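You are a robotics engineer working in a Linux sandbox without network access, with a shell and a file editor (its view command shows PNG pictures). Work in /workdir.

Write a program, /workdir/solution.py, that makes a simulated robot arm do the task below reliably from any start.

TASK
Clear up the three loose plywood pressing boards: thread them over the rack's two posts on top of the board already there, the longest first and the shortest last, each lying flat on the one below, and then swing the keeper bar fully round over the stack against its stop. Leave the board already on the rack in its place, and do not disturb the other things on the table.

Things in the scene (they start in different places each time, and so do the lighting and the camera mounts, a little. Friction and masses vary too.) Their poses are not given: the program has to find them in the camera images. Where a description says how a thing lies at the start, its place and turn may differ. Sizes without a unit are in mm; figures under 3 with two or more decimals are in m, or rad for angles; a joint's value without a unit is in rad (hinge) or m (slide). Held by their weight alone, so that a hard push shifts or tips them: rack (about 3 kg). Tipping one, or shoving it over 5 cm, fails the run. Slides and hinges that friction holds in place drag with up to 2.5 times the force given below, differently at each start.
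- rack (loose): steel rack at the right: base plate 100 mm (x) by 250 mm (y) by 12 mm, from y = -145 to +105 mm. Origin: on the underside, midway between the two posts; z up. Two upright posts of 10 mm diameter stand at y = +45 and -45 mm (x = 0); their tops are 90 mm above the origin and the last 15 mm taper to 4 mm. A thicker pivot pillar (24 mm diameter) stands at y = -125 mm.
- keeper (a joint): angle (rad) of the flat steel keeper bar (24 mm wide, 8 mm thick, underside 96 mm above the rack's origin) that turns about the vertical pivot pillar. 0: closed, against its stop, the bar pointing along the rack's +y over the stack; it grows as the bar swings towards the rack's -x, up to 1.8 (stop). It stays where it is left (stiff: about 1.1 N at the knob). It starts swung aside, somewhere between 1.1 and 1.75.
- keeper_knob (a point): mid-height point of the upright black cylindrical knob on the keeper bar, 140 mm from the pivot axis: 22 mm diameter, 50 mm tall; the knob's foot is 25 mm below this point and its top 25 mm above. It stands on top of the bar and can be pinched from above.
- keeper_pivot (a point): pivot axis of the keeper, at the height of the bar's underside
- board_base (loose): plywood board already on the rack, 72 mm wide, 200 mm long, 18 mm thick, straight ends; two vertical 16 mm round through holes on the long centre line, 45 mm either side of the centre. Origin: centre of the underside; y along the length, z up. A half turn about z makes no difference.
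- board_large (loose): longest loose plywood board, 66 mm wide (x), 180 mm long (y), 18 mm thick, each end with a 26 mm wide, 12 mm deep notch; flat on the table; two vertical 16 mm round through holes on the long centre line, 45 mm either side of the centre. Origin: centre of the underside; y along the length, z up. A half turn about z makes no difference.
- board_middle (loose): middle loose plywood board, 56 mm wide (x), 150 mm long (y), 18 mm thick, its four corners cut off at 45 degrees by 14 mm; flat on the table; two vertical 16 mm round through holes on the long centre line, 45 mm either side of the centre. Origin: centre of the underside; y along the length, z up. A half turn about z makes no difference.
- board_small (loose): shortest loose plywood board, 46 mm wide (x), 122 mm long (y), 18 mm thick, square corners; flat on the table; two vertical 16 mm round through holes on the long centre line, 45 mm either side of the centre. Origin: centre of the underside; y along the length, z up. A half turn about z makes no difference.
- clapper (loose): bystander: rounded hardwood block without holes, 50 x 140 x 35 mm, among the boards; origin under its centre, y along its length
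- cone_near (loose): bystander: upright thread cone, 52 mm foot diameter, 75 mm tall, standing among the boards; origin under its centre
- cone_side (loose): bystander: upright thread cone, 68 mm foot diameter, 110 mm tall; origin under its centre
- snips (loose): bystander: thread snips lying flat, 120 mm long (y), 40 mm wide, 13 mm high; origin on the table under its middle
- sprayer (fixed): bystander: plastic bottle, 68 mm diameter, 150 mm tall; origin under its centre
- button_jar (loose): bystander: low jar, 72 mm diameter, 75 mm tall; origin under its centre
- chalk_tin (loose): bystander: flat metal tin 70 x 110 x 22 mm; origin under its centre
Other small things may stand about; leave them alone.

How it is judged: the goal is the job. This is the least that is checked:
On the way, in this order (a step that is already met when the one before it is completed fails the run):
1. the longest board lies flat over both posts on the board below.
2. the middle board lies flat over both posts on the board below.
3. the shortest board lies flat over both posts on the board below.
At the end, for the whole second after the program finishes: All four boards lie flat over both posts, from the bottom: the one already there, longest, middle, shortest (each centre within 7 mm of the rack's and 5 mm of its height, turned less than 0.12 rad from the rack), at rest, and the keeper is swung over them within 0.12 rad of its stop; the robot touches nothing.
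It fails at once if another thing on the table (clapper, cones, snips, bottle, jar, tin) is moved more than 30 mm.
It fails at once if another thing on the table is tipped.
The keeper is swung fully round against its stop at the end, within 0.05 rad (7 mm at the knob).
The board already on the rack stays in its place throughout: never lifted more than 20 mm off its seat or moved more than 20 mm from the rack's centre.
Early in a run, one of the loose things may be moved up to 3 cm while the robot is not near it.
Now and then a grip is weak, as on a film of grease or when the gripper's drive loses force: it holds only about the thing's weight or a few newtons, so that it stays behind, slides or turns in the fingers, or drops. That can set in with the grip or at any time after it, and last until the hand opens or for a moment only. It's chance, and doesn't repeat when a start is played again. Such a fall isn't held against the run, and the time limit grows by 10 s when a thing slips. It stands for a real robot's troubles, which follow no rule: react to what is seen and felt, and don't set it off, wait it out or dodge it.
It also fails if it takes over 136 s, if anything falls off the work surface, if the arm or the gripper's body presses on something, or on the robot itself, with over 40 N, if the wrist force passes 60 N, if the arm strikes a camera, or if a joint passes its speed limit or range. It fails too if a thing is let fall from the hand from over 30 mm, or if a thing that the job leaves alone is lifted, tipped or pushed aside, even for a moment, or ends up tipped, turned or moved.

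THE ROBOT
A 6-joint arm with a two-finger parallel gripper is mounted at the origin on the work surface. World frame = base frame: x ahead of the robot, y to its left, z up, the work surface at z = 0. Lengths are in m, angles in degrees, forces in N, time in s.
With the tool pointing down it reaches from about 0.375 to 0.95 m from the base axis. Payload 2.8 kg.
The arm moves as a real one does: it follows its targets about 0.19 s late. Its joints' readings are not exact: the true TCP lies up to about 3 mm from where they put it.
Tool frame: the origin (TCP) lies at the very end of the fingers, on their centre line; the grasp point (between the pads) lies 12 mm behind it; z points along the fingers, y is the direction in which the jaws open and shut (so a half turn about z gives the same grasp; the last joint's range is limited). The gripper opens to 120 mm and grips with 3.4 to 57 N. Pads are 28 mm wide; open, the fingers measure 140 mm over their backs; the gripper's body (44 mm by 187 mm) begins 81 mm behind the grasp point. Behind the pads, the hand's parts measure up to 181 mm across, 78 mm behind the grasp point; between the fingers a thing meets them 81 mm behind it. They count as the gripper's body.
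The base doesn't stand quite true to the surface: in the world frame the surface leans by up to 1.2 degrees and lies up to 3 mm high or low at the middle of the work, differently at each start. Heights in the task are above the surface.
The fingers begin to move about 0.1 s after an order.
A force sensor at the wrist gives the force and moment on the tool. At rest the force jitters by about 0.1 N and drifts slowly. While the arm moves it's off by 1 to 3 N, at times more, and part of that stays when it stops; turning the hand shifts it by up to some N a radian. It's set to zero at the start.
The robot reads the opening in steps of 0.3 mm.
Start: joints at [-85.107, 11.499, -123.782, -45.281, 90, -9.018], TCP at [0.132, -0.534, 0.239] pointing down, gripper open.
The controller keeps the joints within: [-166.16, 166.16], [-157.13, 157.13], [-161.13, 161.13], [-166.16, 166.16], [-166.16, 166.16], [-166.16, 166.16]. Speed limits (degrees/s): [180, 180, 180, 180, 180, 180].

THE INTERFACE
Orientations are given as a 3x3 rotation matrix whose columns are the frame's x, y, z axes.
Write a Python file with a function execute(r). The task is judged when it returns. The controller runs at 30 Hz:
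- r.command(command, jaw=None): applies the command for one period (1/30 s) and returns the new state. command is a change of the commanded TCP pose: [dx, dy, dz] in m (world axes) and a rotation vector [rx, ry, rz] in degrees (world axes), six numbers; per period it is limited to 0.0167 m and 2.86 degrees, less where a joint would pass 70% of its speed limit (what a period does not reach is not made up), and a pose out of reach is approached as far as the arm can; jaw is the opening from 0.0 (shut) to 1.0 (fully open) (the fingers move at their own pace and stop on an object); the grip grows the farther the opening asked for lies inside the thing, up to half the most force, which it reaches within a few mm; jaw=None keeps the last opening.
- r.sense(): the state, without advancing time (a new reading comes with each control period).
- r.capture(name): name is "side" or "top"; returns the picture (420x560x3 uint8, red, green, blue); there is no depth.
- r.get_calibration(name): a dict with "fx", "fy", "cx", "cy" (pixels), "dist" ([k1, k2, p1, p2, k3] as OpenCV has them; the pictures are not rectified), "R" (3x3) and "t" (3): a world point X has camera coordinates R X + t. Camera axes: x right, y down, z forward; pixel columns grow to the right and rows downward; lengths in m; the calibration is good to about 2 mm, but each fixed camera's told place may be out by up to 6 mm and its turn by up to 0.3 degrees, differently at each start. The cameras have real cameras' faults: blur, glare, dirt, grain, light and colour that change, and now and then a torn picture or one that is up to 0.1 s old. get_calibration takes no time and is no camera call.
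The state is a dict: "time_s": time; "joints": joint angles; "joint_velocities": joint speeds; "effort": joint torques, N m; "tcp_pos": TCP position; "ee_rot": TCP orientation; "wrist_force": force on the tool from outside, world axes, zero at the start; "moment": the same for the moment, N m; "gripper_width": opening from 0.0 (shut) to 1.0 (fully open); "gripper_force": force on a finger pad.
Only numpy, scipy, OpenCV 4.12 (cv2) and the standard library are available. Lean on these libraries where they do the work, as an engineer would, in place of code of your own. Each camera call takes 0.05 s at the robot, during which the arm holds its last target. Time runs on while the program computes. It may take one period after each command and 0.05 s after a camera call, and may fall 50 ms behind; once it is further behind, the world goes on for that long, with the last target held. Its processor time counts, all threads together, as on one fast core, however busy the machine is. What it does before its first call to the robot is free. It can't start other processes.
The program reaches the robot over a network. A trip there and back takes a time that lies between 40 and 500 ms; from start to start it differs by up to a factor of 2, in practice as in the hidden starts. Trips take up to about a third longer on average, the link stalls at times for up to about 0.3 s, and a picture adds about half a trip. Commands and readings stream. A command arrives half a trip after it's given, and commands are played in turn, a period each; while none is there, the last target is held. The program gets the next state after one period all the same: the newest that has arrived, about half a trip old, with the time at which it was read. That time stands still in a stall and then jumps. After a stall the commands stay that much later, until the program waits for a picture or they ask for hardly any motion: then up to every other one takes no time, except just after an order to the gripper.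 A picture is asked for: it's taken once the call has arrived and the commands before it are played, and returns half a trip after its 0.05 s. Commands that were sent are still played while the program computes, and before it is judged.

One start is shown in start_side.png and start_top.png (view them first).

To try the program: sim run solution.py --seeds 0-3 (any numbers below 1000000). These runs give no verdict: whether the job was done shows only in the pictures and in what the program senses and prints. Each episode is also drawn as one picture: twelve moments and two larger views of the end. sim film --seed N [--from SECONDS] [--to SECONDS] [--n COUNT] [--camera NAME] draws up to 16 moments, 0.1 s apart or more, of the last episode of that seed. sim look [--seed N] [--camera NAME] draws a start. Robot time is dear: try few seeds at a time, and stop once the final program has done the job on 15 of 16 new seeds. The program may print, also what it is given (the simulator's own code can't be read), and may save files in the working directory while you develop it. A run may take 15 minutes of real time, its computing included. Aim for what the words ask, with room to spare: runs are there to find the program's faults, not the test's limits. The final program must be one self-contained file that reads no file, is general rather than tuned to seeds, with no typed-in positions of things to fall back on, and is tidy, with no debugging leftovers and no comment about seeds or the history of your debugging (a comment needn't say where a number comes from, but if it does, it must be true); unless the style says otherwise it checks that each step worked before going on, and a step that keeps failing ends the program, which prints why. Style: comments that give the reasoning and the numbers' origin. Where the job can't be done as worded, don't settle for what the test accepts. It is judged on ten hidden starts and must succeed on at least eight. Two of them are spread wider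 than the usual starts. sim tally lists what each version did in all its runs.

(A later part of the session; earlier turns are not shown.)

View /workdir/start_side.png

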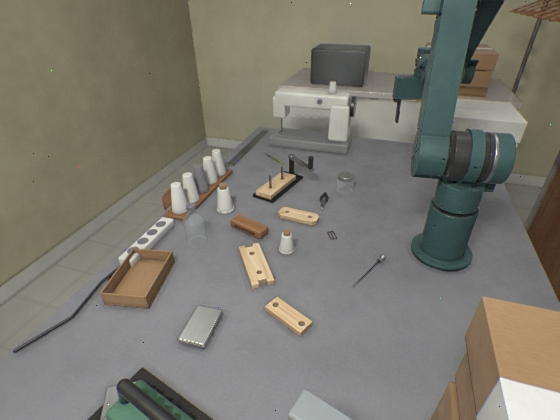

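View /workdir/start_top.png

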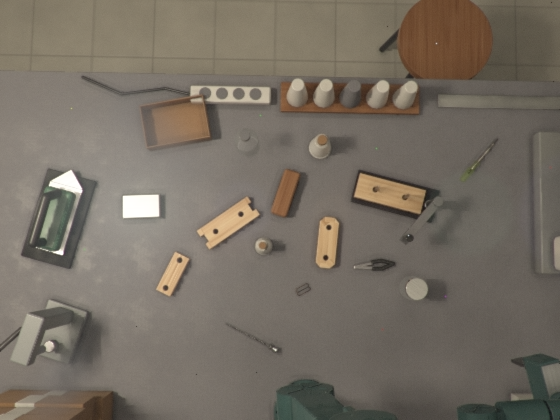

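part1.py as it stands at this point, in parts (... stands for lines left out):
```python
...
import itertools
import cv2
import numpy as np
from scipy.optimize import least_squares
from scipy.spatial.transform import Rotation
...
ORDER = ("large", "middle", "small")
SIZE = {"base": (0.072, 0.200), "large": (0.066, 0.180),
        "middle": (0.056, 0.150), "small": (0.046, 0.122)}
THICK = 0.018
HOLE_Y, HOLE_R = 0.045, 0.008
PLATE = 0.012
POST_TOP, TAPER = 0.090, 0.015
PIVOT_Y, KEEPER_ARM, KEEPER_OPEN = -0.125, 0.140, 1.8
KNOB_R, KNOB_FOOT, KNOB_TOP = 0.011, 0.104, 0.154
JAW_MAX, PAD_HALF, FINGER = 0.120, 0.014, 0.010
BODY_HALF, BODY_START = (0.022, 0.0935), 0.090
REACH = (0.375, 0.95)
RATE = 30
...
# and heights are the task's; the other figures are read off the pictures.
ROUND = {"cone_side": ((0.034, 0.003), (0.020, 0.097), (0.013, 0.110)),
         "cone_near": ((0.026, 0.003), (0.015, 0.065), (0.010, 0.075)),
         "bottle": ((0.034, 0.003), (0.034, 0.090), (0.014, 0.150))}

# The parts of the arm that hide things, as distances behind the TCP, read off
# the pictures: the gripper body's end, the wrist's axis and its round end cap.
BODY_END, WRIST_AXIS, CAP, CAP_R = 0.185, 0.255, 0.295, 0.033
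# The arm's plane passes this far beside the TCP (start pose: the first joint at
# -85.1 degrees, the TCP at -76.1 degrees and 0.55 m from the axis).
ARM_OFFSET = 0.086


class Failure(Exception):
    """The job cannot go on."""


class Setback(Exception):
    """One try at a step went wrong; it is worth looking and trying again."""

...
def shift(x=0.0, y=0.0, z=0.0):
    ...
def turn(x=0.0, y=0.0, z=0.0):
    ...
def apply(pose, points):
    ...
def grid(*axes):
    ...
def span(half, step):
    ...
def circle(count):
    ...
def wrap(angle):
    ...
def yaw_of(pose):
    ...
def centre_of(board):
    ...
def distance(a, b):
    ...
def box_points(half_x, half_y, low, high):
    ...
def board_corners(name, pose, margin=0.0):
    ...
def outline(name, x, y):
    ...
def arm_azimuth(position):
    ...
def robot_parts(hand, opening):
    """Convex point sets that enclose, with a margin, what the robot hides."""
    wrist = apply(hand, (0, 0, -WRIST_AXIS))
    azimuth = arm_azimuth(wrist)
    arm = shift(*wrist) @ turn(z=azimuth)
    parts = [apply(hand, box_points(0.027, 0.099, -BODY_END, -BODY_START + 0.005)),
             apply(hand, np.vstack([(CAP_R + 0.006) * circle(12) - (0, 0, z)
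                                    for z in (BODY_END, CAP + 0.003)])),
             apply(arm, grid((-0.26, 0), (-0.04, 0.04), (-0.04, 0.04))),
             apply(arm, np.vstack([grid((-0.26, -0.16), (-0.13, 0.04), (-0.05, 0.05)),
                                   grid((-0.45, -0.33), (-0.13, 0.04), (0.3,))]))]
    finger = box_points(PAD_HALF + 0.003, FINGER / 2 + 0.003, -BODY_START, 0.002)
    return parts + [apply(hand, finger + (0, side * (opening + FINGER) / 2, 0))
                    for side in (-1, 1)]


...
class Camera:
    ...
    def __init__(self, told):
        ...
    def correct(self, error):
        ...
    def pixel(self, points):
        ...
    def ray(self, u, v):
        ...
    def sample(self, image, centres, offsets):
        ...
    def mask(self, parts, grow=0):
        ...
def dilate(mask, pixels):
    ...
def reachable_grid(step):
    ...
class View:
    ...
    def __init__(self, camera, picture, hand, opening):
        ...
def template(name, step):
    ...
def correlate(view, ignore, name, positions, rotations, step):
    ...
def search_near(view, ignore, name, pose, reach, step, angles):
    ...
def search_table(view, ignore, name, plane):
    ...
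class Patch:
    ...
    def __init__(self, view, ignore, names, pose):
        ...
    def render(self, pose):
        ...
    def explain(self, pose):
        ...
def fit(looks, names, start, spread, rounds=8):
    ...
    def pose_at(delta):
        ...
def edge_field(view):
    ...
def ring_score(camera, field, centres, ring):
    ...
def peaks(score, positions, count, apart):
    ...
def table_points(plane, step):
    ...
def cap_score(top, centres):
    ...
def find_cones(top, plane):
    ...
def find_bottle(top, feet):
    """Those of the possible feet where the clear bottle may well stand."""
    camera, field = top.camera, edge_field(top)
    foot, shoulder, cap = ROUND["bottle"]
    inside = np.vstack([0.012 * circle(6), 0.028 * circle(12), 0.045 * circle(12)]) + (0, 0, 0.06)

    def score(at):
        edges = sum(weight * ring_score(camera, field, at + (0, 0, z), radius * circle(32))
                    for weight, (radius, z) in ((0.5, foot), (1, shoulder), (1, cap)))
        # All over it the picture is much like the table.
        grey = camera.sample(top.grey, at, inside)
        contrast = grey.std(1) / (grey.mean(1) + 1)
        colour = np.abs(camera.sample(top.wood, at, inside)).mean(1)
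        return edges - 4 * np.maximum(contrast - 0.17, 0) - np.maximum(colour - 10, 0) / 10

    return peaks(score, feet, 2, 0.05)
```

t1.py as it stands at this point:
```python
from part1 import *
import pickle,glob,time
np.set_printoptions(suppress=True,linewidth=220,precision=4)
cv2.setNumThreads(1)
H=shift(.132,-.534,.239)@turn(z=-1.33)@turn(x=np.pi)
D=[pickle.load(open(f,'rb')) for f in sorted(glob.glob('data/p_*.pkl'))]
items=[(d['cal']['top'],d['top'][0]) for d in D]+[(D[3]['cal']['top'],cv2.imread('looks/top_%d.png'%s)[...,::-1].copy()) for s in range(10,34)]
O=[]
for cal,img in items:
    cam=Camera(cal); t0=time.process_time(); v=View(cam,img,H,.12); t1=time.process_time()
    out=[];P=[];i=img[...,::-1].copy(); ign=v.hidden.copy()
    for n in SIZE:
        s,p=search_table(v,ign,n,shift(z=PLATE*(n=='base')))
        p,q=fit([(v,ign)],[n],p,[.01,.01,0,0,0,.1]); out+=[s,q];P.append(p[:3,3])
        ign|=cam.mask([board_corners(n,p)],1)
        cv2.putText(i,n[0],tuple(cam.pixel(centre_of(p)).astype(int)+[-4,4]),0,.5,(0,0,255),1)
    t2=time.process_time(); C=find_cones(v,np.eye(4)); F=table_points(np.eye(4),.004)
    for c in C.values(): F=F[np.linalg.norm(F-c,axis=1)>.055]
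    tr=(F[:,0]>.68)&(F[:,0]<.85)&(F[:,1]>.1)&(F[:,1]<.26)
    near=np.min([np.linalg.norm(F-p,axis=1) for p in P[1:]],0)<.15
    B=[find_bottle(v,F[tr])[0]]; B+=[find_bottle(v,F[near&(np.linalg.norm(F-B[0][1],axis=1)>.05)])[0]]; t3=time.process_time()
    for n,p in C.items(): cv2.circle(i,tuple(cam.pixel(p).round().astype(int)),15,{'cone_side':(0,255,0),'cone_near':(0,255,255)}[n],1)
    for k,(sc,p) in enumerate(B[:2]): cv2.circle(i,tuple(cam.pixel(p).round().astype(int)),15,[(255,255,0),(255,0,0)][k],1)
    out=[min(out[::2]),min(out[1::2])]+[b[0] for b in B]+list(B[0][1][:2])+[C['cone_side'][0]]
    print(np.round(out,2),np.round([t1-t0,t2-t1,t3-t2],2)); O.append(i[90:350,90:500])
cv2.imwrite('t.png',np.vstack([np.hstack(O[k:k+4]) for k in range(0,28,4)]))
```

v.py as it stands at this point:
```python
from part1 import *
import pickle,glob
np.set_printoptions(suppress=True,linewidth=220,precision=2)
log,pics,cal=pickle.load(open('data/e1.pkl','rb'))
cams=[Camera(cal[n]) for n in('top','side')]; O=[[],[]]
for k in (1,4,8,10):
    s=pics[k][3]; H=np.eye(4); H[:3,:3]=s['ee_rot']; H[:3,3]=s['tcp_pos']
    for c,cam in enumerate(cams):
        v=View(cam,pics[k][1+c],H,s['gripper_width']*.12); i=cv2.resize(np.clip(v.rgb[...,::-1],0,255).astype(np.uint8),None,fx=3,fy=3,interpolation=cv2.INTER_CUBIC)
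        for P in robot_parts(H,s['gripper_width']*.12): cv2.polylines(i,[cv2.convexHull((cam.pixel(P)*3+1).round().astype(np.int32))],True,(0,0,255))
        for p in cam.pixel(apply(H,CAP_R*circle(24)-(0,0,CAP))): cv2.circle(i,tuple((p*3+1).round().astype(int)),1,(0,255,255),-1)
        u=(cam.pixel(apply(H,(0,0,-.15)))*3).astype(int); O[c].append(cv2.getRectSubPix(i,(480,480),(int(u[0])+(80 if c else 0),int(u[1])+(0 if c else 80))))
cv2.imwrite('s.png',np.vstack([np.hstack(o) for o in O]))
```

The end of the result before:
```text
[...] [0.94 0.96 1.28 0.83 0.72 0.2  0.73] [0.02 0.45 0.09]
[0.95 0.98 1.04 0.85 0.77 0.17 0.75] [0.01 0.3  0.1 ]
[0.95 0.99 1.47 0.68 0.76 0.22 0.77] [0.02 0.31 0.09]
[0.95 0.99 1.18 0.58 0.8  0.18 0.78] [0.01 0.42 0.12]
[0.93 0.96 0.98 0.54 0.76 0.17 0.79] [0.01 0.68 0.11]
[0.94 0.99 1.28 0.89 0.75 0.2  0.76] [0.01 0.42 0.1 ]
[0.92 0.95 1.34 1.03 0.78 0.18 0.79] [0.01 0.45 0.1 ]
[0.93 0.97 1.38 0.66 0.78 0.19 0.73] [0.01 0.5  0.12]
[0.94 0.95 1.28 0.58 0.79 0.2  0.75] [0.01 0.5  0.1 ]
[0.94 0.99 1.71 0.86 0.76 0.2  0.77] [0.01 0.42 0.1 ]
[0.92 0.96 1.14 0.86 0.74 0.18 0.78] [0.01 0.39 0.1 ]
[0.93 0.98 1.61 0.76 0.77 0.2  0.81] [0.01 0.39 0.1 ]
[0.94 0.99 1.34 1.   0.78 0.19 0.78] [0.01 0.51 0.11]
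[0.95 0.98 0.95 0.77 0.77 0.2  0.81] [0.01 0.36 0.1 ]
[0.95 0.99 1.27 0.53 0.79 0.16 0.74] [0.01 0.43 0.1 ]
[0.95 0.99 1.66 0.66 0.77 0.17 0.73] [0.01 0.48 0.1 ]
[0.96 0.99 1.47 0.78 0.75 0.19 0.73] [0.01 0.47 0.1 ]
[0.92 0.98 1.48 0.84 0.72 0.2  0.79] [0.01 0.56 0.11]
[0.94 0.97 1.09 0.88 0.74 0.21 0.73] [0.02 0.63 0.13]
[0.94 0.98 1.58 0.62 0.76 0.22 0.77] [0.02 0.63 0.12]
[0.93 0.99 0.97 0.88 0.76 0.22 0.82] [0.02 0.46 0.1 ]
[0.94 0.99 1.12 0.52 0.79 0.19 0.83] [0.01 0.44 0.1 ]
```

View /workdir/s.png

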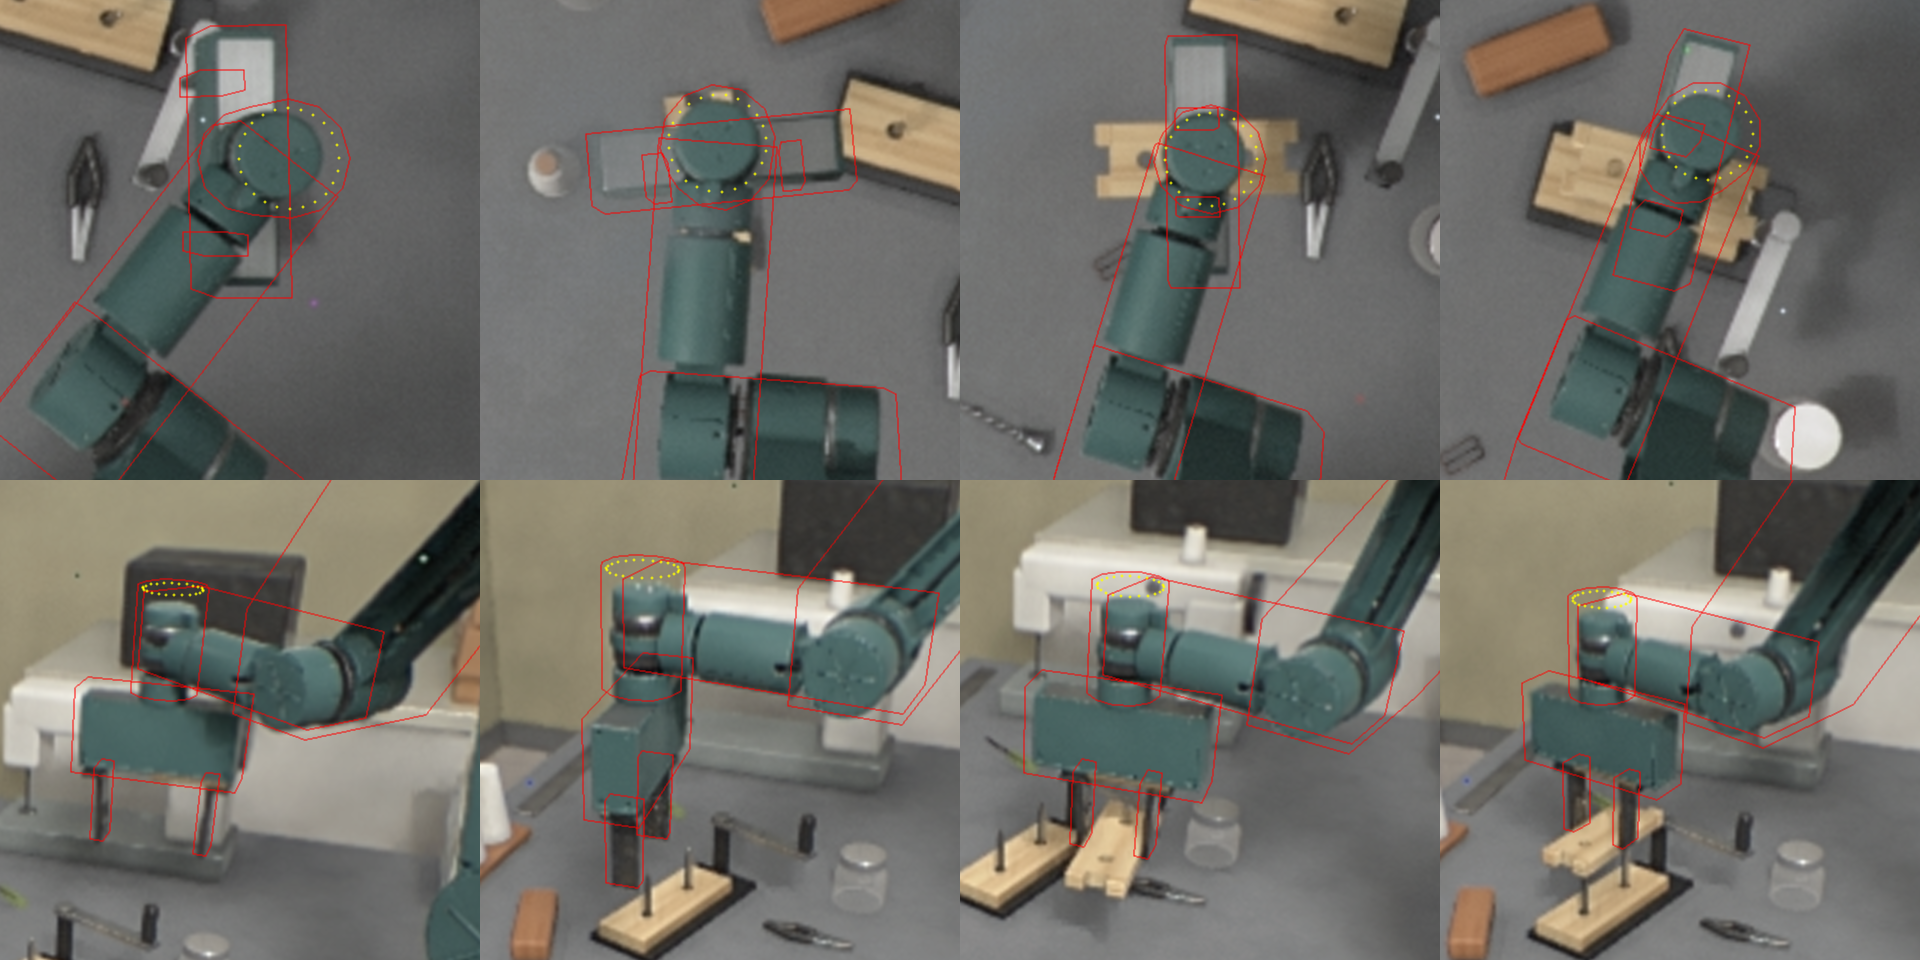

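```bash
cd /workdir; python3 - <<'E'
s=open('part1.py').read()
s=s.replace("0.185, 0.255, 0.295, 0.033","0.178, 0.225, 0.272, 0.030")
s=s.replace("grid((-0.26, 0), (-0.04, 0.04), (-0.04, 0.04))","grid((-0.26, 0), (-0.033, 0.033), (-0.03, 0.03))")
s=s.replace("(CAP_R + 0.006)","(CAP_R + 0.005)")
s=s.replace("    return peaks(score, feet, 2, 0.05)\n","""    # The bottle scores 0.95 or more, bare table and shadows seldom over 0.85.
    return [at for value, at in peaks(score, feet, 2, 0.05) if value > 0.85]


def find_wrist(top, hand):
    \"\"\"The pixel of the round cap on top of the wrist, or None if it is unclear.\"\"\"
    camera = top.camera
    cap = apply(hand, (0, 0, -CAP))
    ring = circle(48) @ hand[:3, :3].T
    ring = ring[ring @ cap / np.linalg.norm(cap[:2]) - ring[:, 2] * cap[2] > -0.8]
    centres = cap + grid(span(0.018, 0.0005), span(0.018, 0.0005), (0,))
    inner, outer = (camera.sample(top.rgb, centres, (CAP_R + d) * ring) for d in (-0.0015, 0.0015))
    scores = np.sqrt(np.abs(inner - outer).sum(2)).mean(1)
    best = centres[scores.argmax()]
    rival = scores[np.linalg.norm(centres - best, axis=1) > 0.008].max()
    note("wrist", (best - cap) * 1e3, scores.max(), rival)
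    return camera.pixel(best) if scores.max() > 1.1 * rival else None


def knob_pose(rack, angle):
    \"\"\"The frame under the knob at the height of the rack's origin, y along the bar.\"\"\"
    return rack @ shift(y=PIVOT_Y) @ turn(z=angle) @ shift(y=KEEPER_ARM)


def find_keeper(views, rack):
    \"\"\"The keeper's angle, from its black knob in both views: (score, angle).\"\"\"
    top, side = views
    angles = np.arange(-0.06, KEEPER_OPEN + 0.06, 0.005)
    feet = np.array([knob_pose(rack, angle)[:3, 3] for angle in angles])
    # From the side it is a dark upright stripe, lighter to its left and right.
    across = np.cross(feet.mean(0) - side.camera.centre, (0, 0, 1))
    across /= np.linalg.norm(across)
    axis = grid((0,), (0,), np.linspace(KNOB_FOOT + 0.008, KNOB_TOP - 0.006, 7))
    left, near_left, near_right, right = (
        side.camera.sample(side.grey, feet, axis + d * across).mean(1)
        for d in (-0.018, -0.005, 0.005, 0.018))
    stripe = (np.minimum(left, right) - np.maximum(near_left, near_right)) / (left + right + 20)
    # From above it is a disc, dark unless it glints.
    lid = feet + (0, 0, KNOB_TOP)
    disc = ring_score(top.camera, edge_field(top), lid, KNOB_R * circle(16))
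    inside = top.camera.sample(top.grey, lid - (0, 0, 0.015), 0.006 * circle(8)).mean(1)
    outside = top.camera.sample(top.grey, lid - (0, 0, 0.015), 0.019 * circle(12)).mean(1)
    scores = 3 * stripe + 0.5 * disc + (outside - inside) / (outside + 20)
    k = scores.argmax(); note("knob", angles[k], 3*stripe[k], .5*disc[k], scores[k], scores[np.abs(angles-angles[k])>.2].max())
    return scores.max(), angles[scores.argmax()]
""")
s=s.replace("""    ring = ring[ring @ cap / np.linalg.norm(cap[:2]) - ring[:, 2] * cap[2] > -0.8]
""","""    # Leave out the side on which the arm joins it.
    ring = ring[ring[:, :2] @ cap[:2] > -0.8 * np.linalg.norm(cap[:2])]
""")
s=s.replace("class Failure(","def note(*a):\n    print(*[np.round(x, 3) if isinstance(x, (float, np.ndarray, np.floating)) else x for x in a])\n\n\nclass Failure(")
open('part1.py','w').write(s)
E
cat > part2.py <<'E'


# ---------------------------------------------------------------- calibration

class Calibration:
    """Both cameras' errors and the table's plane, in the arm's own coordinates.

    All sightings so far are solved together: boards at rest, which tie the
    cameras to each other and to the plane, and the wrist, held boards and
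    touches, which tie those to the arm.
    """

    # Standard deviations: about half the task's bounds on each camera's turn and
    # place, the table's height and its lean, with the arm's error in the lengths.
    PRIOR = np.array(2 * (3 * [0.0026] + 3 * [0.0035]) + [0.0025, 0.01, 0.01])

    def __init__(self, cameras):
        self.cameras = cameras
        self.values = np.zeros(len(self.PRIOR))
        self.middle = np.zeros(2)
        self.plane = np.eye(4)
        self.marks = []      # the height above the table of each centre at rest
        self.sightings = []  # (camera, pixel, function of the marks' positions, error)
        self.touches = []

    def height(self, point):
        return (point - self.plane[:3, 3]) @ self.plane[:3, 2]

    def add_mark(self, centre, pixels):
        """A board's centre at rest, with its pixel in each camera. Returns its index."""
        index = len(self.marks)
        self.marks.append(self.height(centre))
        self.values = np.append(self.values, centre[:2])
        for camera, pixel in pixels:
            self.sightings.append((camera, pixel, lambda marks: marks[index], 0.0007))
        return index

    def add_held(self, index, hand_then, hand_now, pixels):
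        """A mark that the jaws have centred between them and carried elsewhere."""
        back = np.linalg.inv(hand_then)

        def point(marks):
            return apply(hand_now, apply(back, marks[index]) * (1, 0, 1))

        self.sightings += [(camera, pixel, point, 0.001) for camera, pixel in pixels]

    def add_point(self, camera, pixel, point):
        self.sightings.append((camera, pixel, lambda marks: point, 0.0015))

    def residuals(self, values):
        for i, camera in enumerate(self.cameras):
            camera.correct(values[6 * i:6 * i + 6])
        self.plane = shift(*self.middle, values[12]) @ turn(*values[13:15])
        marks = np.column_stack([values[15:].reshape(-1, 2), np.zeros(len(self.marks))])
        marks[:, 2] = (self.marks - self.height(marks)) / self.plane[2, 2]
        errors = [self.height(touch) / 0.0007 for touch in self.touches]
        for camera, pixel, point, error in self.sightings:
            at = point(marks)
            pixel_size = np.linalg.norm(at - camera.centre) / camera.K[0, 0]
            errors.extend((camera.pixel(at) - pixel) * pixel_size / error)
        return np.concatenate([values[:15] / self.PRIOR, errors])

    def solve(self):
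        # The soft loss keeps one bad sighting from spoiling the rest.
        self.values = least_squares(self.residuals, self.values, loss="soft_l1", f_scale=2.5,
                                    x_scale=0.003, ftol=1e-3, max_nfev=12).x
        res = self.residuals(self.values)
        note("cal", self.values[:15] * 1e3, "res", res[15:].round(1))


class Scene:
    """Where things are. The board already on the rack stands for the rack."""

    def __init__(self, cameras):
        self.top, self.side = self.cameras = cameras
        self.calibration = Calibration(cameras)
        self.pile = ["base"]
        self.boards = {}   # the base board and the boards that lie loose
        self.cones = {}
        self.keeper = None
        self.views = None  # the last views taken with an empty hand

    @property
    def plane(self):
        return self.calibration.plane

    @property
    def rack(self):
        return self.boards["base"] @ shift(z=-PLATE)

    @property
    def seat(self):
        """Where the next board belongs."""
        return self.boards["base"] @ shift(z=THICK * len(self.pile))

    def lying(self, point, yaw, height):
        """The pose parallel to the table at a height, seen at point from the top camera."""
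        ray = point - self.top.centre
        rise = height + THICK / 2 - self.calibration.height(point)
        pose = self.plane @ turn(z=yaw)
        pose[:3, 3] = point + ray * rise / (ray @ pose[:3, 2]) - THICK / 2 * pose[:3, 2]
        return pose

    def recalibrate(self):
        """Solve the calibration; things stay where the top camera saw them."""
        old = self.plane
        seen = {name: (self.top.pixel(centre_of(pose)), np.linalg.inv(old) @ pose)
                for name, pose in self.boards.items()}
        self.calibration.solve()
        for name, (pixel, local) in seen.items():
            pose = self.lying(self.top.centre + self.top.ray(*pixel), 0, centre_of(local)[2] - THICK / 2)
            centre = centre_of(pose)
            pose[:3, :3] = self.plane[:3, :3] @ local[:3, :3]
            pose[:3, 3] = centre - THICK / 2 * pose[:3, 2]
            self.boards[name] = pose

    def names(self, name):
        return self.pile if name == "base" else [name]

    def corners(self, name):
        return [board_corners(part, self.boards[name] @ shift(z=i * THICK))
                for i, part in enumerate(self.names(name))]

    def steel(self):
        """The posts, the pillar and the keeper as convex point sets."""
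        parts = [apply(self.rack @ shift(y=y), box_points(r, r, PLATE + THICK, top))
                 for y, r, top in ((HOLE_Y, 0.006, POST_TOP), (-HOLE_Y, 0.006, POST_TOP),
                                   (PIVOT_Y, 0.012, KNOB_FOOT + 0.004))]
        if self.keeper is not None:
            knob = knob_pose(self.rack, self.keeper)
            parts += [apply(knob, grid((-0.012, 0.012), (-KEEPER_ARM, 0.012), (0.096, KNOB_FOOT))),
                      apply(knob, box_points(KNOB_R, KNOB_R, KNOB_FOOT, KNOB_TOP))]
        return parts

    def ignored(self, view, name):
        """The pixels that say nothing about a board: other things are there."""
        parts = [part for other in self.boards if other != name for part in self.corners(other)]
        parts += [np.vstack([foot + (0, 0, z) + r * circle(8) for r, z in ROUND[cone]])
                  for cone, foot in self.cones.items()]
        if "base" in self.boards:
            parts += self.steel()
        return view.hidden | view.camera.mask(parts, 2)

    def fit_flat(self, view, name, start):
        return fit([(view, self.ignored(view, name))], self.names(name), start,
                   (0.01, 0.01, 0, 0, 0, 0.1))

    def mark(self, views, name):
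        """Enter a board that lies flat into the calibration."""
        pixels = []
        for view in views:
            pose, quality = self.fit_flat(view, name, self.boards[name])
            note("mark", name, quality, (pose - self.boards[name])[:2, 3] * 1e3)
            if quality > GOOD_FIT:
                pixels.append((view.camera, view.camera.pixel(centre_of(pose))))
        return self.calibration.add_mark(centre_of(self.boards[name]), pixels)

    def survey(self, views):
        """Find everything from scratch."""
        top = views[0]
        self.boards, self.keeper, self.views = {}, None, views
        self.cones = find_cones(top, self.plane)
        for name in SIZE:
            plane = self.plane @ shift(z=PLATE * (name == "base"))
            score, pose = search_table(top, self.ignored(top, name), name, plane)
            self.boards[name] = pose
            self.boards[name], quality = self.fit_flat(top, name, pose)
            note("survey", name, score, quality)
            if score < GOOD_MATCH or quality < GOOD_FIT:
                raise Setback(f"the {name} board is not to be seen")
        # The base board is the same both ways round; the knob tells the rack's ends apart.
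        ways = [self.boards["base"] @ turn(z=flip) for flip in (0, np.pi)]
        knobs = [find_keeper(views, way @ shift(z=-PLATE)) for way in ways]
        self.boards["base"], self.keeper = ways[knobs[1] > knobs[0]], max(knobs)[1]
        self.calibration.middle = np.mean([pose[:2, 3] for pose in self.boards.values()], axis=0)
        for name in SIZE:
            self.mark(views, name)
        self.recalibrate()

    def follow(self, view, name):
        """A flat board's pose in a view, allowing for a push of 3 cm: (pose, quality)."""
        pose, quality = self.fit_flat(view, name, self.boards[name])
        if quality < SURE_FIT or distance(pose, self.boards[name]) > 0.004:
            _, start = search_near(view, self.ignored(view, name), name, self.boards[name],
                                   0.04, 0.004, span(0.32, 0.08))
            return max((pose, quality), self.fit_flat(view, name, start), key=lambda item: item[1])
        return pose, quality

    def follow_rack(self, top):
        pose, quality = self.follow(top, "base")
        note("rack", quality, (np.linalg.inv(self.boards["base"]) @ pose)[:2, 3] * 1e3, (yaw_of(pose) - yaw_of(self.boards["base"])) * 57.3)
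        # Boards on top blur the base board's outline by their play on the posts,
        # and a half-hidden rack is less sure: keep the old pose unless it has moved.
        ends = [(0, HOLE_Y, 0), (0, -HOLE_Y, 0)]
        moved = np.linalg.norm(apply(pose, ends) - apply(self.boards["base"], ends), axis=1).max()
        clear = len(self.pile) == 1 and not (top.hidden & self.top.mask(self.corners("base"))).any()
        if quality > GOOD_FIT and (clear or moved > 0.002):
            self.boards["base"] = pose
        return quality > GOOD_FIT

    def follow_cones(self, top):
        for name, foot in self.cones.items():
            up = (0, 0, ROUND[name][-1][1])
            near = foot + up + grid(span(0.04, 0.004), span(0.04, 0.004), (0,))
            (score, cap), = peaks(lambda at: cap_score(top, at), near, 1, 0)
            # Caps score over 20, anything else under 17.
            if score > 18:
                self.cones[name] = cap - up

    def locate(self, views, name):
        """Find a loose board, wherever it has got to. Returns whether it lies flat."""
        top = views[0]
        if name in self.boards:
            self.boards[name] = self.lying(centre_of(self.boards[name]), yaw_of(self.boards[name]), 0)
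            pose, quality = self.follow(top, name)
        if name not in self.boards or quality < SURE_FIT:
            self.boards.pop(name, None)
            score, start = search_table(top, self.ignored(top, name), name, self.plane)
            pose, quality = self.fit_flat(top, name, start)
            note("search", score, quality)
            if score < GOOD_MATCH - 0.1:
                raise Setback(f"the {name} board is not to be seen")
        looks = [(view, self.ignored(view, name)) for view in views]
        free, both = fit(looks, [name], pose, (0.01, 0.01, 0.02, 0.2, 0.1, 0.1), 12)
        off = board_corners(name, np.linalg.inv(self.plane) @ free)[::2, 2]
        note("locate", name, quality, both, off * 1e3)
        flat = off.max() < 0.007 or both < GOOD_FIT
        if (quality if flat else both) < GOOD_FIT:
            raise Setback(f"the {name} board cannot be measured")
        self.boards[name] = pose if flat else free
        return flat

    def strays(self, views, pile):
        """How many pixels of wood have appeared beside a pile on the rack, per view."""
        counts = []
        for view, before in zip(views, self.views):
            parts = [board_corners(name, self.boards["base"] @ shift(z=i * THICK), 0.003)
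                     for i, name in enumerate(pile)]
            known = view.camera.mask(parts, 3) | dilate(before.wooden | before.hidden, 2)
            around = view.camera.mask([apply(self.rack, box_points(0.14, 0.18, 0, 0.12))])
            counts.append(int((view.wooden & around & ~known & ~view.hidden).sum()))
        return counts

    def is_seated(self, views, name, felt):
        """Whether the pictures show a board on top of the pile, over both posts."""
        pile, side = self.pile + [name], views[1]
        strays = self.strays(views, pile)
        ignore = self.ignored(side, "base")
        misfits = []
        for names in (self.pile, pile):
            patch = Patch(side, ignore, pile, self.boards["base"])
            patch.names = names
            misfits.append(np.mean(patch.explain(self.boards["base"])[3] ** 2))
        note("seated", name, felt, strays, np.array(misfits))
        return max(strays) < 25 and misfits[1] < misfits[0] * (1.5 if felt else 0.8)

    def obstacles(self, name):
        """Points on the things that the hand has to clear, other than one board."""
        points = [np.zeros((0, 3))]
        top, board = self.views[0], self.boards.get(name)
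        round_things = [(ROUND[cone], foot) for cone, foot in self.cones.items()]
        if board is not None:
            # Only within the gripper body's sweep does the bottle matter.
            feet = table_points(self.plane, 0.004)
            feet = feet[np.linalg.norm(feet - board[:3, 3], axis=1) < 0.17]
            for foot in self.cones.values():
                feet = feet[np.linalg.norm(feet - foot, axis=1) > 0.055]
            round_things += [(ROUND["bottle"], foot) for foot in find_bottle(top, feet)]
            # Low things: whatever is wooden, or much darker or brighter than the table.
            ratio = top.grey / np.median(self.top.sample(top.grey, feet, [(0, 0, 0)]))
            own = self.top.mask(self.corners(name))
            low = ((top.wood > 35) & ~dilate(own, 2)
                   | ((ratio < 0.45) | (ratio > 1.7)) & ~dilate(own, 5)) & ~top.hidden
            spots = feet[np.linalg.norm(feet - board[:3, 3], axis=1) < 0.09] + (0, 0, THICK)
            spots = spots[self.top.sample(low.astype(np.float32), spots, [(0, 0, 0)])[:, 0] > 0.5]
            points += [spots, spots - (0, 0, THICK / 2)]
        for rings, foot in round_things:
            radii, heights = np.transpose(rings)
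            points += [foot + (0, 0, z) + np.interp(z, heights, radii) * circle(20)
                       for z in np.linspace(heights[0], heights[-1], 14)]
        plate = apply(self.rack, grid((-0.05, 0.05), (-0.145, 0.105), (0, PLATE)))
        blend = grid(*[np.linspace(0, 1, n) for n in (5, 15, 5)])
        for box in self.steel() + [plate]:
            points.append(box[0] + blend @ (box[[4, 2, 1]] - box[0]))
        return np.vstack(points)


# ---------------------------------------------------------------- the arm

# The hand pointing down with its jaws across a board, in the board's frame.
DOWN = np.array([[0, 1, 0, 0], [1, 0, 0, 0], [0, 0, -1, 0], [0, 0, 0, 1]], float)


def wrist_angle(hand):
    """About the last joint's angle."""
    return wrap(arm_azimuth(hand[:3, 3]) - yaw_of(hand))


class Arm:
    """Motions, given as poses. It keeps count of the pose commanded so far."""

    def __init__(self, robot):
        self.robot = robot
        self.state = robot.sense()
        self.target = self.pose
        self.jaw = None
        self.holding = None  # the opening at which something is gripped

    @property
    def pose(self):
        pose = shift(*self.state["tcp_pos"])
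        pose[:3, :3] = self.state["ee_rot"]
        return pose

    @property
    def opening(self):
        return self.state["gripper_width"] * JAW_MAX

    @property
    def force(self):
        return np.array(self.state["wrist_force"])

    def set_jaw(self, opening):
        self.jaw = float(np.clip(opening / JAW_MAX, 0, 1))

    def step(self, pose):
        spin = Rotation.from_matrix(pose[:3, :3] @ self.target[:3, :3].T).as_rotvec(degrees=True)
        self.state = self.robot.command([*(pose - self.target)[:3, 3], *spin], self.jaw)
        self.target = pose
        if self.holding and self.opening < self.holding - 0.001 and self.state["gripper_force"] < 0.5:
            self.holding = None
            raise Setback("the board slipped out of the fingers")

    def wait(self, seconds):
        for _ in range(round(seconds * RATE)):
            self.step(self.target)

    def wait_for(self, done, seconds):
        """Hold still until done() is true; returns False if it is not in time."""
        for _ in range(round(seconds * RATE)):
            self.step(self.target)
            if done():
                return True
        return False

    def settle(self, within=0.0004):
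        """Wait until the readings show the arm at its target."""
        return self.wait_for(lambda: distance(self.pose, self.target) < within, 1.5)

    def follow(self, path, seconds):
        """Play path(0..1) with a smooth start and stop; seconds is at full speed."""
        ramp = np.sin(np.linspace(0, np.pi, 14)[1:-1])
        progress = np.cumsum(np.convolve(np.ones(int(seconds * RATE) + 1), ramp))
        for u in progress / progress[-1]:
            self.step(path(u))

    def move(self, goal, speed=0.35):
        """Go to a pose: straight if it is near, else round the base, so as to stay in reach."""
        start = self.target
        ends = np.array([start[:3, 3], goal[:3, 3]])
        radius, azimuth = np.hypot(*ends[:, :2].T), np.arctan2(ends[:, 1], ends[:, 0])
        # Turn the way that keeps the last joint clear of its limits.
        wrist = wrist_angle(goal) - wrist_angle(start)
        yaw = arm_azimuth(ends[1]) - arm_azimuth(ends[0]) - wrist
        lean = Rotation.from_matrix((turn(z=-yaw) @ goal @ np.linalg.inv(start))[:3, :3]).as_rotvec()
        length = np.linalg.norm(ends[1] - ends[0])

        def path(u):
            pose = turn(z=u * yaw) @ turn(*u * lean) @ start
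            mix = np.array([1 - u, u])
            pose[:3, 3] = mix @ ends
            if length > 0.1:
                pose[:2, 3] = mix @ radius * np.array([np.cos(mix @ azimuth), np.sin(mix @ azimuth)])
            return pose

        # The controller cuts commands at 1.5 rad/s of the tool and 2.2 rad/s of a joint.
        self.follow(path, max(length / speed, (abs(yaw) + np.linalg.norm(lean)) / 1.35,
                              abs(wrist) / 1.8, np.linalg.norm(lean) / 0.6))

    def creep(self, direction, travel, threshold, lead=0.0025):
        """Advance until something pushes back. Returns the pose of contact, or None.

        The arm is stiff, about 10 N/mm, and a force is reported half a second or
        more after the command that caused it. So the target is never let run more
        than lead ahead of the last reading, which bounds the force at any delay.
        """
        start, forces = self.target, [self.force]
        for _ in range(3):
            self.step(start)
            forces.append(self.force)
        rest, sent = np.median(forces, axis=0), 0.0
        for _ in range(round((2 + travel / lead) * RATE)):
            done = (self.pose - start)[:3, 3] @ direction
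            forces.append(self.force)
            if (rest - np.median(forces[-3:], axis=0)) @ direction > threshold:
                contact = self.pose
                self.step(shift(*direction * done) @ start)
                return contact
            if done > travel:
                return None
            sent = max(sent, min(sent + 2 * lead / RATE, done + lead))
            self.step(shift(*direction * sent) @ start)
        raise Setback("the arm does not advance")

    def look(self, cameras):
        """Come to rest and take pictures."""
        # The pictures are taken once the commands are played, 0.19 s ahead of the arm.
        self.wait(0.4)
        pictures = [self.robot.capture(name) for name in ("top", "side")]
        self.state = self.robot.sense()
        # At rest the arm is on its target, so this mends the count of commands.
        if distance(self.target, self.pose) > .0003: note("resync", (self.target - self.pose)[:3, 3] * 1e3)
        self.target = self.pose
        return [View(camera, picture, self.pose, self.opening)
                for camera, picture in zip(cameras, pictures)]


# ---------------------------------------------------------------- the job

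# Carrying height: 25 mm over the tallest things, the knob and the bottle.
CARRY = 0.18
# Fingertips stay this far above a board's underside, clear of the wider board below.
TIP = 0.004


def clearance(points, half, centre):
    """The least signed distance of points from a box."""
    d = np.abs(points - centre) - half
    return (np.linalg.norm(np.maximum(d, 0), axis=1) + np.minimum(d.max(1), 0)).min(initial=1.0)


def hand_clearance(hand, opening, points):
    """The room around the gripper's body and around its fingers."""
    local = apply(np.linalg.inv(hand), points)
    local[:, 1] = np.abs(local[:, 1])
    return (clearance(local, (*BODY_HALF, 0.1), (0, 0, -BODY_START - 0.1)),
            clearance(local, (PAD_HALF, FINGER / 2, BODY_START / 2),
                      (0, (opening + FINGER) / 2, -BODY_START / 2)))


class Job:
    def __init__(self, robot):
        self.arm = Arm(robot)
        self.scene = Scene([Camera(robot.get_calibration(name)) for name in ("top", "side")])

    def say(self, text):
        print(f"{self.arm.state['time_s']:6.1f} s  {text}")

    def look(self):
        return self.arm.look(self.scene.cameras)

    def raised(self, hand, height=CARRY):
        """A pose moved straight up or down to a height above the table."""
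        return shift(z=height - self.scene.calibration.height(hand[:3, 3])) @ hand

    def rise(self):
        """Go straight up, slowly while the fingers are still among things."""
        arm, height = self.arm, self.scene.calibration.height(self.arm.target[:3, 3])
        if height < CARRY - 0.01:
            start = arm.target
            arm.follow(lambda u: shift(z=(CARRY - height) * (0.3 * u + 0.7 * u * u)) @ start,
                       (CARRY - height) / 0.25)

    def viewpoint(self, goal, wanted, extra=lambda hand, hidden: 0.0):
        """A pose like goal, on the way to it, from which the wanted parts stay in sight."""
        scene, here = self.scene, self.arm.target
        targets = [camera.mask(wanted).nonzero() for camera in scene.cameras]
        options = []
        for radius, azimuth in grid(np.arange(REACH[0] + 0.04, 0.8, 0.04), span(1.1, 0.08)):
            hand = goal.copy()
            hand[:2, 3] = radius * np.cos(azimuth), radius * np.sin(azimuth)
            hand = self.raised(hand)
            if abs(wrist_angle(hand)) < 2.7:
                options.append((distance(here, hand) + 1.5 * distance(hand, goal), hand))
        best = (np.inf, goal)
        for way, hand in sorted(options, key=lambda item: item[0]):
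            if way > best[0]:
                break
            parts = robot_parts(hand, self.arm.opening)
            hidden = [camera.mask(parts) for camera in scene.cameras]
            cost = way + extra(hand, hidden) + sum(
                weight * mask[target].mean() for weight, mask, target in zip((3, 1), hidden, targets))
            best = min(best, (cost, hand), key=lambda item: item[0])
        return best[1]

    def nearer_flip(self, hand):
        """Of a grasp and its half turn, the one to which the wrist has less far to go."""
        def cost(pose):
            angle = wrist_angle(pose)
            return (abs(angle - wrist_angle(self.arm.target)) + 10 * (abs(angle) > 2.6)
                    + abs(angle - wrist_angle(self.scene.rack @ DOWN @ turn(z=np.pi))))
        return min(hand, hand @ turn(z=np.pi), key=cost)

    def look_around(self, name):
        """Stand aside from the rack and the next board (None: the keeper) and look."""
        scene = self.scene
        wanted = [apply(scene.rack, box_points(0.05, 0.11, 0.02, POST_TOP))]
        if name in scene.boards:
            goal = self.nearer_flip(scene.boards[name] @ DOWN)
            wanted.append(board_corners(name, scene.boards[name], 0.04))
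            wanted += [foot + (0, 0, 0.08) + 0.05 * circle(8) for foot in scene.cones.values()
                       if np.linalg.norm(foot - goal[:3, 3]) < 0.17]
        elif name is None:
            goal = self.nearer_flip(knob_pose(scene.rack, scene.keeper) @ DOWN)
            wanted += scene.steel()
        else:
            goal = self.arm.target
            wanted.append(apply(shift(*goal[:2, 3]), box_points(0.16, 0.2, 0, THICK)))
        self.rise()
        self.arm.move(self.viewpoint(self.raised(goal), wanted))
        return self.look()

    def plan_grasp(self, name):
        """Choose the hand's pose and opening, and the points it has to clear.

        The middle of the board from straight above is best. Next to a tall thing
        the wide gripper body needs a grasp further along, or one that leans away.
        """
        board, points = self.scene.boards[name], self.scene.obstacles(name)
        near = points[np.linalg.norm(points[:, :2] - board[:2, 3], axis=1) < 0.2]
        options = []
        for lean, along in sorted(itertools.product(span(0.48, 0.16), span(0.03, 0.0075)),
                                  key=lambda pair: abs(pair[0]) + 15 * abs(pair[1])):
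            effort = abs(lean) + 15 * abs(along)
            if options and effort > min(option[0] for option in options):
                break
            hand = (board @ shift(0, along, TIP + PAD_HALF * abs(np.sin(lean)))
                    @ turn(x=lean) @ DOWN)
            for gap in (0.012, 0.009, 0.006, 0.004):
                opening = SIZE[name][0] + 2 * gap
                body, fingers = hand_clearance(hand, opening, near)
                cost = (effort - gap + 4 * max(0, 1 - body / 0.018) ** 2
                        + 2 * max(0, 1 - min(gap, fingers) / 0.009) ** 2)
                options.append((cost, body, fingers, hand, opening, lean, along))
        _, body, fingers, hand, opening, lean, along = min(options, key=lambda option: option[0])
        note("grasp", name, "body", body, "fingers", fingers, "open", opening, "lean", lean, "along", along)
        if body < 0.003 or fingers < -0.001:
            raise Setback(f"there is no room for the hand at the {name} board")
        return np.linalg.inv(board) @ self.nearer_flip(hand), opening

    def first_approach(self, name, grasp):
        """From above the first board: calibrate on the wrist, and see that nothing has moved."""
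        scene, arm = self.scene, self.arm
        top, side = self.look()
        pixel = find_wrist(top, arm.pose)
        if pixel is not None:
            scene.calibration.add_point(scene.top, pixel, apply(arm.pose, (0, 0, -CAP)))
            scene.recalibrate()
        pose, quality = scene.follow(side, name)
        note("hover", quality, (pose - scene.boards[name])[:3, 3] * 1e3)
        if quality > GOOD_FIT and distance(pose, scene.boards[name]) > 0.005:
            scene.boards[name] = pose
            raise Setback(f"the {name} board has been moved")
        arm.move(self.raised(scene.boards[name] @ grasp, CARRY - 0.02))

    def feel_table(self, name, grasp):
        """Touch the table astride a board: the cameras leave its height some mm in doubt."""
        scene, arm = self.scene, self.arm
        arm.move(shift(z=0.003) @ scene.boards[name] @ grasp, 0.2)
        arm.settle()
        contact = arm.creep(-scene.plane[:3, 2], 0.016, 2.0)
        if contact is None:
            raise Setback("the table was not felt")
        tips = apply(contact, box_points(PAD_HALF, arm.opening / 2, 0, 0))
        touch = min(tips, key=scene.calibration.height)
        note("touch", scene.calibration.height(touch) * 1e3)
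        arm.move(shift(z=TIP) @ contact)
        scene.calibration.touches.append(touch)
        scene.recalibrate()

    def pick(self, name, flat):
        """Grip a board and lift it. Returns its mark and the hand's pose at the grip."""
        scene, arm = self.scene, self.arm
        mark = scene.mark(scene.views, name) if flat else None
        grasp, opening = self.plan_grasp(name)
        arm.set_jaw(opening)
        arm.move(self.raised(scene.boards[name] @ grasp))
        if not scene.calibration.touches:
            self.first_approach(name, grasp)
            self.feel_table(name, grasp)
        else:
            arm.settle(0.02)
        arm.move(scene.boards[name] @ grasp, 0.2)
        if not arm.settle(0.001):
            raise Setback(f"the fingers landed on something at the {name} board")
        width = SIZE[name][0]
        # Closing gradually slides the board to the middle instead of knocking it.
        for jaw in np.arange(opening, width - 0.006, -0.002):
            arm.set_jaw(jaw)
            arm.step(arm.target)
        gripped = arm.wait_for(lambda: arm.state["gripper_force"] > 3 and arm.opening < width + 0.002, 1.2)
        note("grip", arm.opening * 1e3, arm.state["gripper_force"], arm.force)
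        if not gripped or arm.opening < width - 0.002:
            raise Setback(f"the {name} board is not between the fingers")
        arm.holding, hand = width, arm.pose
        self.origin = scene.boards.pop(name)
        self.rise()
        return mark, hand

    def plan_release(self, name, grip):
        """The half turn of the seat that leaves the hand most room."""
        points = self.scene.obstacles(None)

        def cost(flip):
            hand = self.scene.seat @ flip @ np.linalg.inv(grip)
            body, _ = hand_clearance(hand, SIZE[name][0], points)
            angle = wrist_angle(hand)
            return (abs(angle - wrist_angle(self.arm.target)) + 100 * (abs(angle) > 2.75)
                    + 500 * max(0, 0.02 - body))
        return min(np.eye(4), turn(z=np.pi), key=cost)

    def inspect(self, name, mark, hand_then):
        """Carry a board to beside the rack and measure it there: (pose in hand, half turn)."""
        scene, arm = self.scene, self.arm
        grip = np.linalg.inv(hand_then) @ self.origin
        grip[1, 3] = 0
        flip = self.plan_release(name, grip)
        # Wood behind the board would hide its edges.
        behind = [dilate(view.wooden & ~view.camera.mask([board_corners(name, self.origin)], 3), 2)
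                  | view.camera.mask(scene.corners("base"), 3) for view in scene.views]
        edge, value = template(name, 0.006)
        edge = edge[np.abs(value - 0.5) < 0.49]

        def unseen(hand, hidden):
            cost = 0.0
            for weight, camera, *masks in zip((1.5, 0.7), scene.cameras, behind, hidden):
                u, v = np.clip(camera.pixel(apply(hand @ grip, edge)), 0, (559, 419)).astype(int).T
                cost += weight * (masks[0][v, u] | masks[1][v, u]).mean()
            return cost

        goal = self.raised(scene.seat @ flip @ np.linalg.inv(grip))
        wanted = [apply(scene.rack, box_points(0.02, 0.1, 0.03, 0.03))]
        arm.move(self.viewpoint(goal, wanted, unseen))
        views = self.look()
        arm.wait(0.04)
        hand = arm.pose
        looks = [(view, view.hidden | mask) for view, mask in zip(views, behind)]
        # The pads fix the board across them; it can slide and turn in their plane.
        spread = (0.003, 0.01, 0.004, 0.05, 0.004, 0.008)
        pose, quality = fit(looks, [name], hand @ grip, spread)
        slip = np.linalg.inv(hand @ grip) @ pose
        note("held", name, quality, slip[:3, 3] * 1e3, Rotation.from_matrix(slip[:3, :3]).as_rotvec(degrees=True), "at", (hand - goal)[:2, 3], arm.state["gripper_force"])
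        tips = apply(np.linalg.inv(pose) @ hand, box_points(PAD_HALF, 0, 0, 0))[:, 2].min()
        if quality < GOOD_FIT or not 0 < tips < 0.011 or abs(slip[2, 1]) > 0.1:
            self.put_back(name, np.linalg.inv(hand) @ pose if quality > GOOD_FIT else grip)
            raise Setback(f"the {name} board has slipped in the fingers")
        if mark is not None and np.abs(slip[1:3, 3]).max() < 0.004 and abs(slip[2, 1]) < 0.03:
            singles = [fit([look], [name], pose, (0.005, 0.005, 0, 0, 0, 0)) for look in looks]
            scene.calibration.add_held(mark, hand_then, hand, [
                (camera, camera.pixel(centre_of(single)))
                for camera, (single, score) in zip(scene.cameras, singles) if score > GOOD_FIT])
            scene.recalibrate()
            pose, _ = fit(looks, [name], pose, spread)
            slip = np.linalg.inv(hand @ grip) @ pose
            note("held2", slip[:3, 3] * 1e3, Rotation.from_matrix(slip[:3, :3]).as_rotvec(degrees=True))
        scene.follow_rack(views[0])
        return np.linalg.inv(hand) @ pose, flip

    def loosen(self, name):
        """Grip lightly, so that a board that meets something slides in the pads."""
        self.arm.set_jaw(SIZE[name][0] - 0.0015)

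    def let_go(self, name):
        arm, width = self.arm, SIZE[name][0]
        arm.holding = None
        arm.set_jaw(width + 0.014)
        if not arm.wait_for(lambda: arm.opening > width + 0.008, 1.5):
            raise Failure("the gripper does not open")

    def put_back(self, name, grip):
        """Lay a badly held board down where it came from, to be gripped anew."""
        arm = self.arm
        hand = self.origin @ np.linalg.inv(grip)
        self.rise()
        arm.move(self.raised(hand))
        arm.settle(0.01)
        self.loosen(name)
        arm.move(shift(z=0.012) @ hand, 0.15)
        arm.settle(0.001)
        arm.creep(np.array([0, 0, -1.0]), 0.02, 2.0, 0.004)
        self.let_go(name)
        self.scene.boards[name] = self.origin

    def thread(self, name, grip, flip):
        """Lower a held board over the posts until it is felt to lie on the pile."""
        scene, arm = self.scene, self.arm
        down = -scene.rack[:3, 2]

        def hand_at(height, aside=0.0):
            return scene.rack @ shift(0, aside, height) @ flip @ np.linalg.inv(grip)

        arm.move(hand_at(CARRY - 0.005))
        self.loosen(name)
        arm.move(hand_at(POST_TOP + 0.003), 0.15)
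        arm.settle(0.0015)
        note("tips", arm.force, arm.state["gripper_force"])
        if arm.creep(down, 0.005, 3.0, 0.004) is not None:
            self.put_back(name, grip)
            raise Setback(f"the {name} board met the posts")
        seat = PLATE + THICK * len(scene.pile)
        arm.move(hand_at(seat + 0.003), 0.06)
        arm.settle()
        note("low", arm.force, arm.state["gripper_force"])
        contact = arm.creep(down, 0.009, 2.0)
        if contact is not None: note("seat", apply(np.linalg.inv(scene.seat) @ contact @ grip, (0, 0, 0)) * 1e3)
        self.let_go(name)
        return contact is not None

    def stack(self, name, views, following):
        """Get one board onto the pile. Returns the views that show it there."""
        scene = self.scene
        for _ in range(TRIES):
            felt = False
            try:
                scene.follow_cones(views[0])
                scene.follow_rack(views[0])
                flat = scene.locate(views, name)
                scene.views = views
                mark, hand = self.pick(name, flat)
                self.say(f"holding the {name} board")
                felt = self.thread(name, *self.inspect(name, mark, hand))
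            except Setback as setback:
                self.say(f"setback: {setback}")
                self.arm.holding = None
                self.arm.set_jaw(max(self.arm.opening, SIZE[name][0] + 0.01))
                self.arm.wait(0.3)
            views = self.look_around(following if felt else name)
            if name not in scene.boards and scene.is_seated(views, name, felt):
                scene.pile.append(name)
                self.say(f"the {name} board is on the pile")
                return views if felt else self.look_around(following)
        raise Failure(f"the {name} board could not be stacked in {TRIES} tries")

    def swing_keeper(self):
        """Push the knob round to the stop. Returns whether the stop was felt.

        The fingers cage the knob rather than clamp it: it can then slide along
        the pads, and an error in the arc puts no force on the loose rack.
        """
        scene, arm = self.scene, self.arm
        play, height = 0.002, KNOB_FOOT + 0.02
        flip = min(np.eye(4), turn(z=np.pi), key=lambda half: max(
            abs(wrist_angle(knob_pose(scene.rack, a) @ DOWN @ half)) for a in (0, 0.6, scene.keeper)))

        def hand_at(angle):
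            return knob_pose(scene.rack, angle) @ shift(z=height) @ DOWN @ flip

        arm.set_jaw(0.06)
        arm.move(self.raised(hand_at(scene.keeper)))
        arm.settle(0.01)
        arm.move(hand_at(scene.keeper), 0.1)
        for jaw in np.arange(0.06, 2 * (KNOB_R + play) - 1e-4, -0.002):
            arm.set_jaw(jaw)
            arm.step(arm.target)
        # The knob trails the hand by the play, and is brought to 4 mm short of the stop.
        start, end = scene.keeper, (0.004 - play) / KEEPER_ARM
        arm.follow(lambda u: hand_at(start + u * (end - start)), abs(start - end) / 0.7)
        arm.settle()
        note("keeper", arm.force)
        # The drag is at most 2.75 N; some 13 N at the knob would start to tilt the rack.
        contact = arm.creep(scene.rack[:3, 0], 0.011, 3.2, 0.0015)
        if contact is not None: note("stop", apply(np.linalg.inv(hand_at(-play / KEEPER_ARM)), contact[:3, 3]) * 1e3)
        scene.keeper = 0.0
        arm.set_jaw(0.05)
        arm.wait_for(lambda: arm.opening > 0.04, 1.5)
        return contact is not None

    def close_keeper(self, views):
        scene, felt = self.scene, False
        for _ in range(TRIES):
            scene.follow_rack(views[0])
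            score, angle = find_keeper(views, scene.rack)
            if score > GOOD_KNOB:
                scene.keeper = angle
                # The pictures are good to about 0.015 rad; a felt stop is surer.
                if angle < (0.04 if felt else 0.015):
                    self.say("the keeper is against its stop")
                    return
                felt = self.swing_keeper()
            views = self.look_around(None)
        raise Failure(f"the keeper was not seen closed in {TRIES} tries")

    def run(self):
        for attempt in range(TRIES):
            try:
                self.scene.survey(self.look())
                break
            except Setback as setback:
                if attempt == TRIES - 1:
                    raise Failure(setback) from None
        views = self.look_around(ORDER[0])
        for name, following in zip(ORDER, ORDER[1:] + (None,)):
            views = self.stack(name, views, following)
        self.close_keeper(views)


def execute(r):
    job = Job(r)
    try:
        job.run()
        job.say("done")
    except (Failure, Setback) as failure:
        job.say(f"stopped: {failure}")
E
python3 - <<'E'
s=open('/workdir/part1.py').read()
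s=s.replace("RATE = 30\n","""RATE = 30

TRIES = 5
# Scores that a true match passes with room to spare: a board's correlation, the
# share of contrast that its fit explains (usually over 0.95), the knob's score.
GOOD_MATCH, GOOD_FIT, SURE_FIT, GOOD_KNOB = 0.8, 0.82, 0.93, 0.5
""")
open('/workdir/solution.py','w').write(s+open('/workdir/part2.py').read())
E
cat > v.py <<'E'
from solution import *
import pickle,glob,time
import solution as S
np.set_printoptions(suppress=True,linewidth=220,precision=2)
H=shift(.132,-.534,.239)@turn(z=-1.33)@turn(x=np.pi)
for f in sorted(glob.glob('data/p_*.pkl')):
    d=pickle.load(open(f,'rb')); sc=Scene([Camera(d['cal'][n]) for n in('top','side')]); t=time.process_time()
    sc.survey([View(c,d[n][0],H,.12) for c,n in zip(sc.cameras,('top','side'))]); print('T',time.process_time()-t)
    V=[View(c,d[n][1],H,.12) for c,n in zip(sc.cameras,('top','side'))]
    t=time.process_time(); sc.follow_rack(V[0])
    for n in ORDER: sc.locate(V,n)
    print('T',time.process_time()-t)
log,pics,cal=pickle.load(open('data/e1.pkl','rb'))
cam=Camera(cal['top'])
for p in pics[1:]:
    s=p[3]; H=np.eye(4); H[:3,:3]=s['ee_rot']; H[:3,3]=s['tcp_pos']; print(H[:3,3],end=' '); find_wrist(View(cam,p[1],H,.1),H)
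E
OMP_NUM_THREADS=1 python3 v.py
```

```text
survey base 0.968 0.996
survey large 0.975 0.998
survey middle 0.97 0.997
survey small 0.97 0.999
knob 1.48 0.321 0.359 0.988 0.618
knob 0.02 0.573 0.148 0.849 0.343
Traceback (most recent call last):
  File "/workdir/v.py", line 8, in <module>
    sc.survey([View(c,d[n][0],H,.12) for c,n in zip(sc.cameras,('top','side'))]); print('T',time.process_time()-t)
    ~~~~~~~~~^^^^^^^^^^^^^^^^^^^^^^^^^^^^^^^^^^^^^^^^^^^^^^^^^^^^^^^^^^^^^^^^^^^
  File "/workdir/solution.py", line 702, in survey
    self.boards["base"], self.keeper = ways[knobs[1] > knobs[0]], max(knobs)[1]
                                       ~~~~^^^^^^^^^^^^^^^^^^^^^
TypeError: list indices must be integers or slices, not numpy.bool
```

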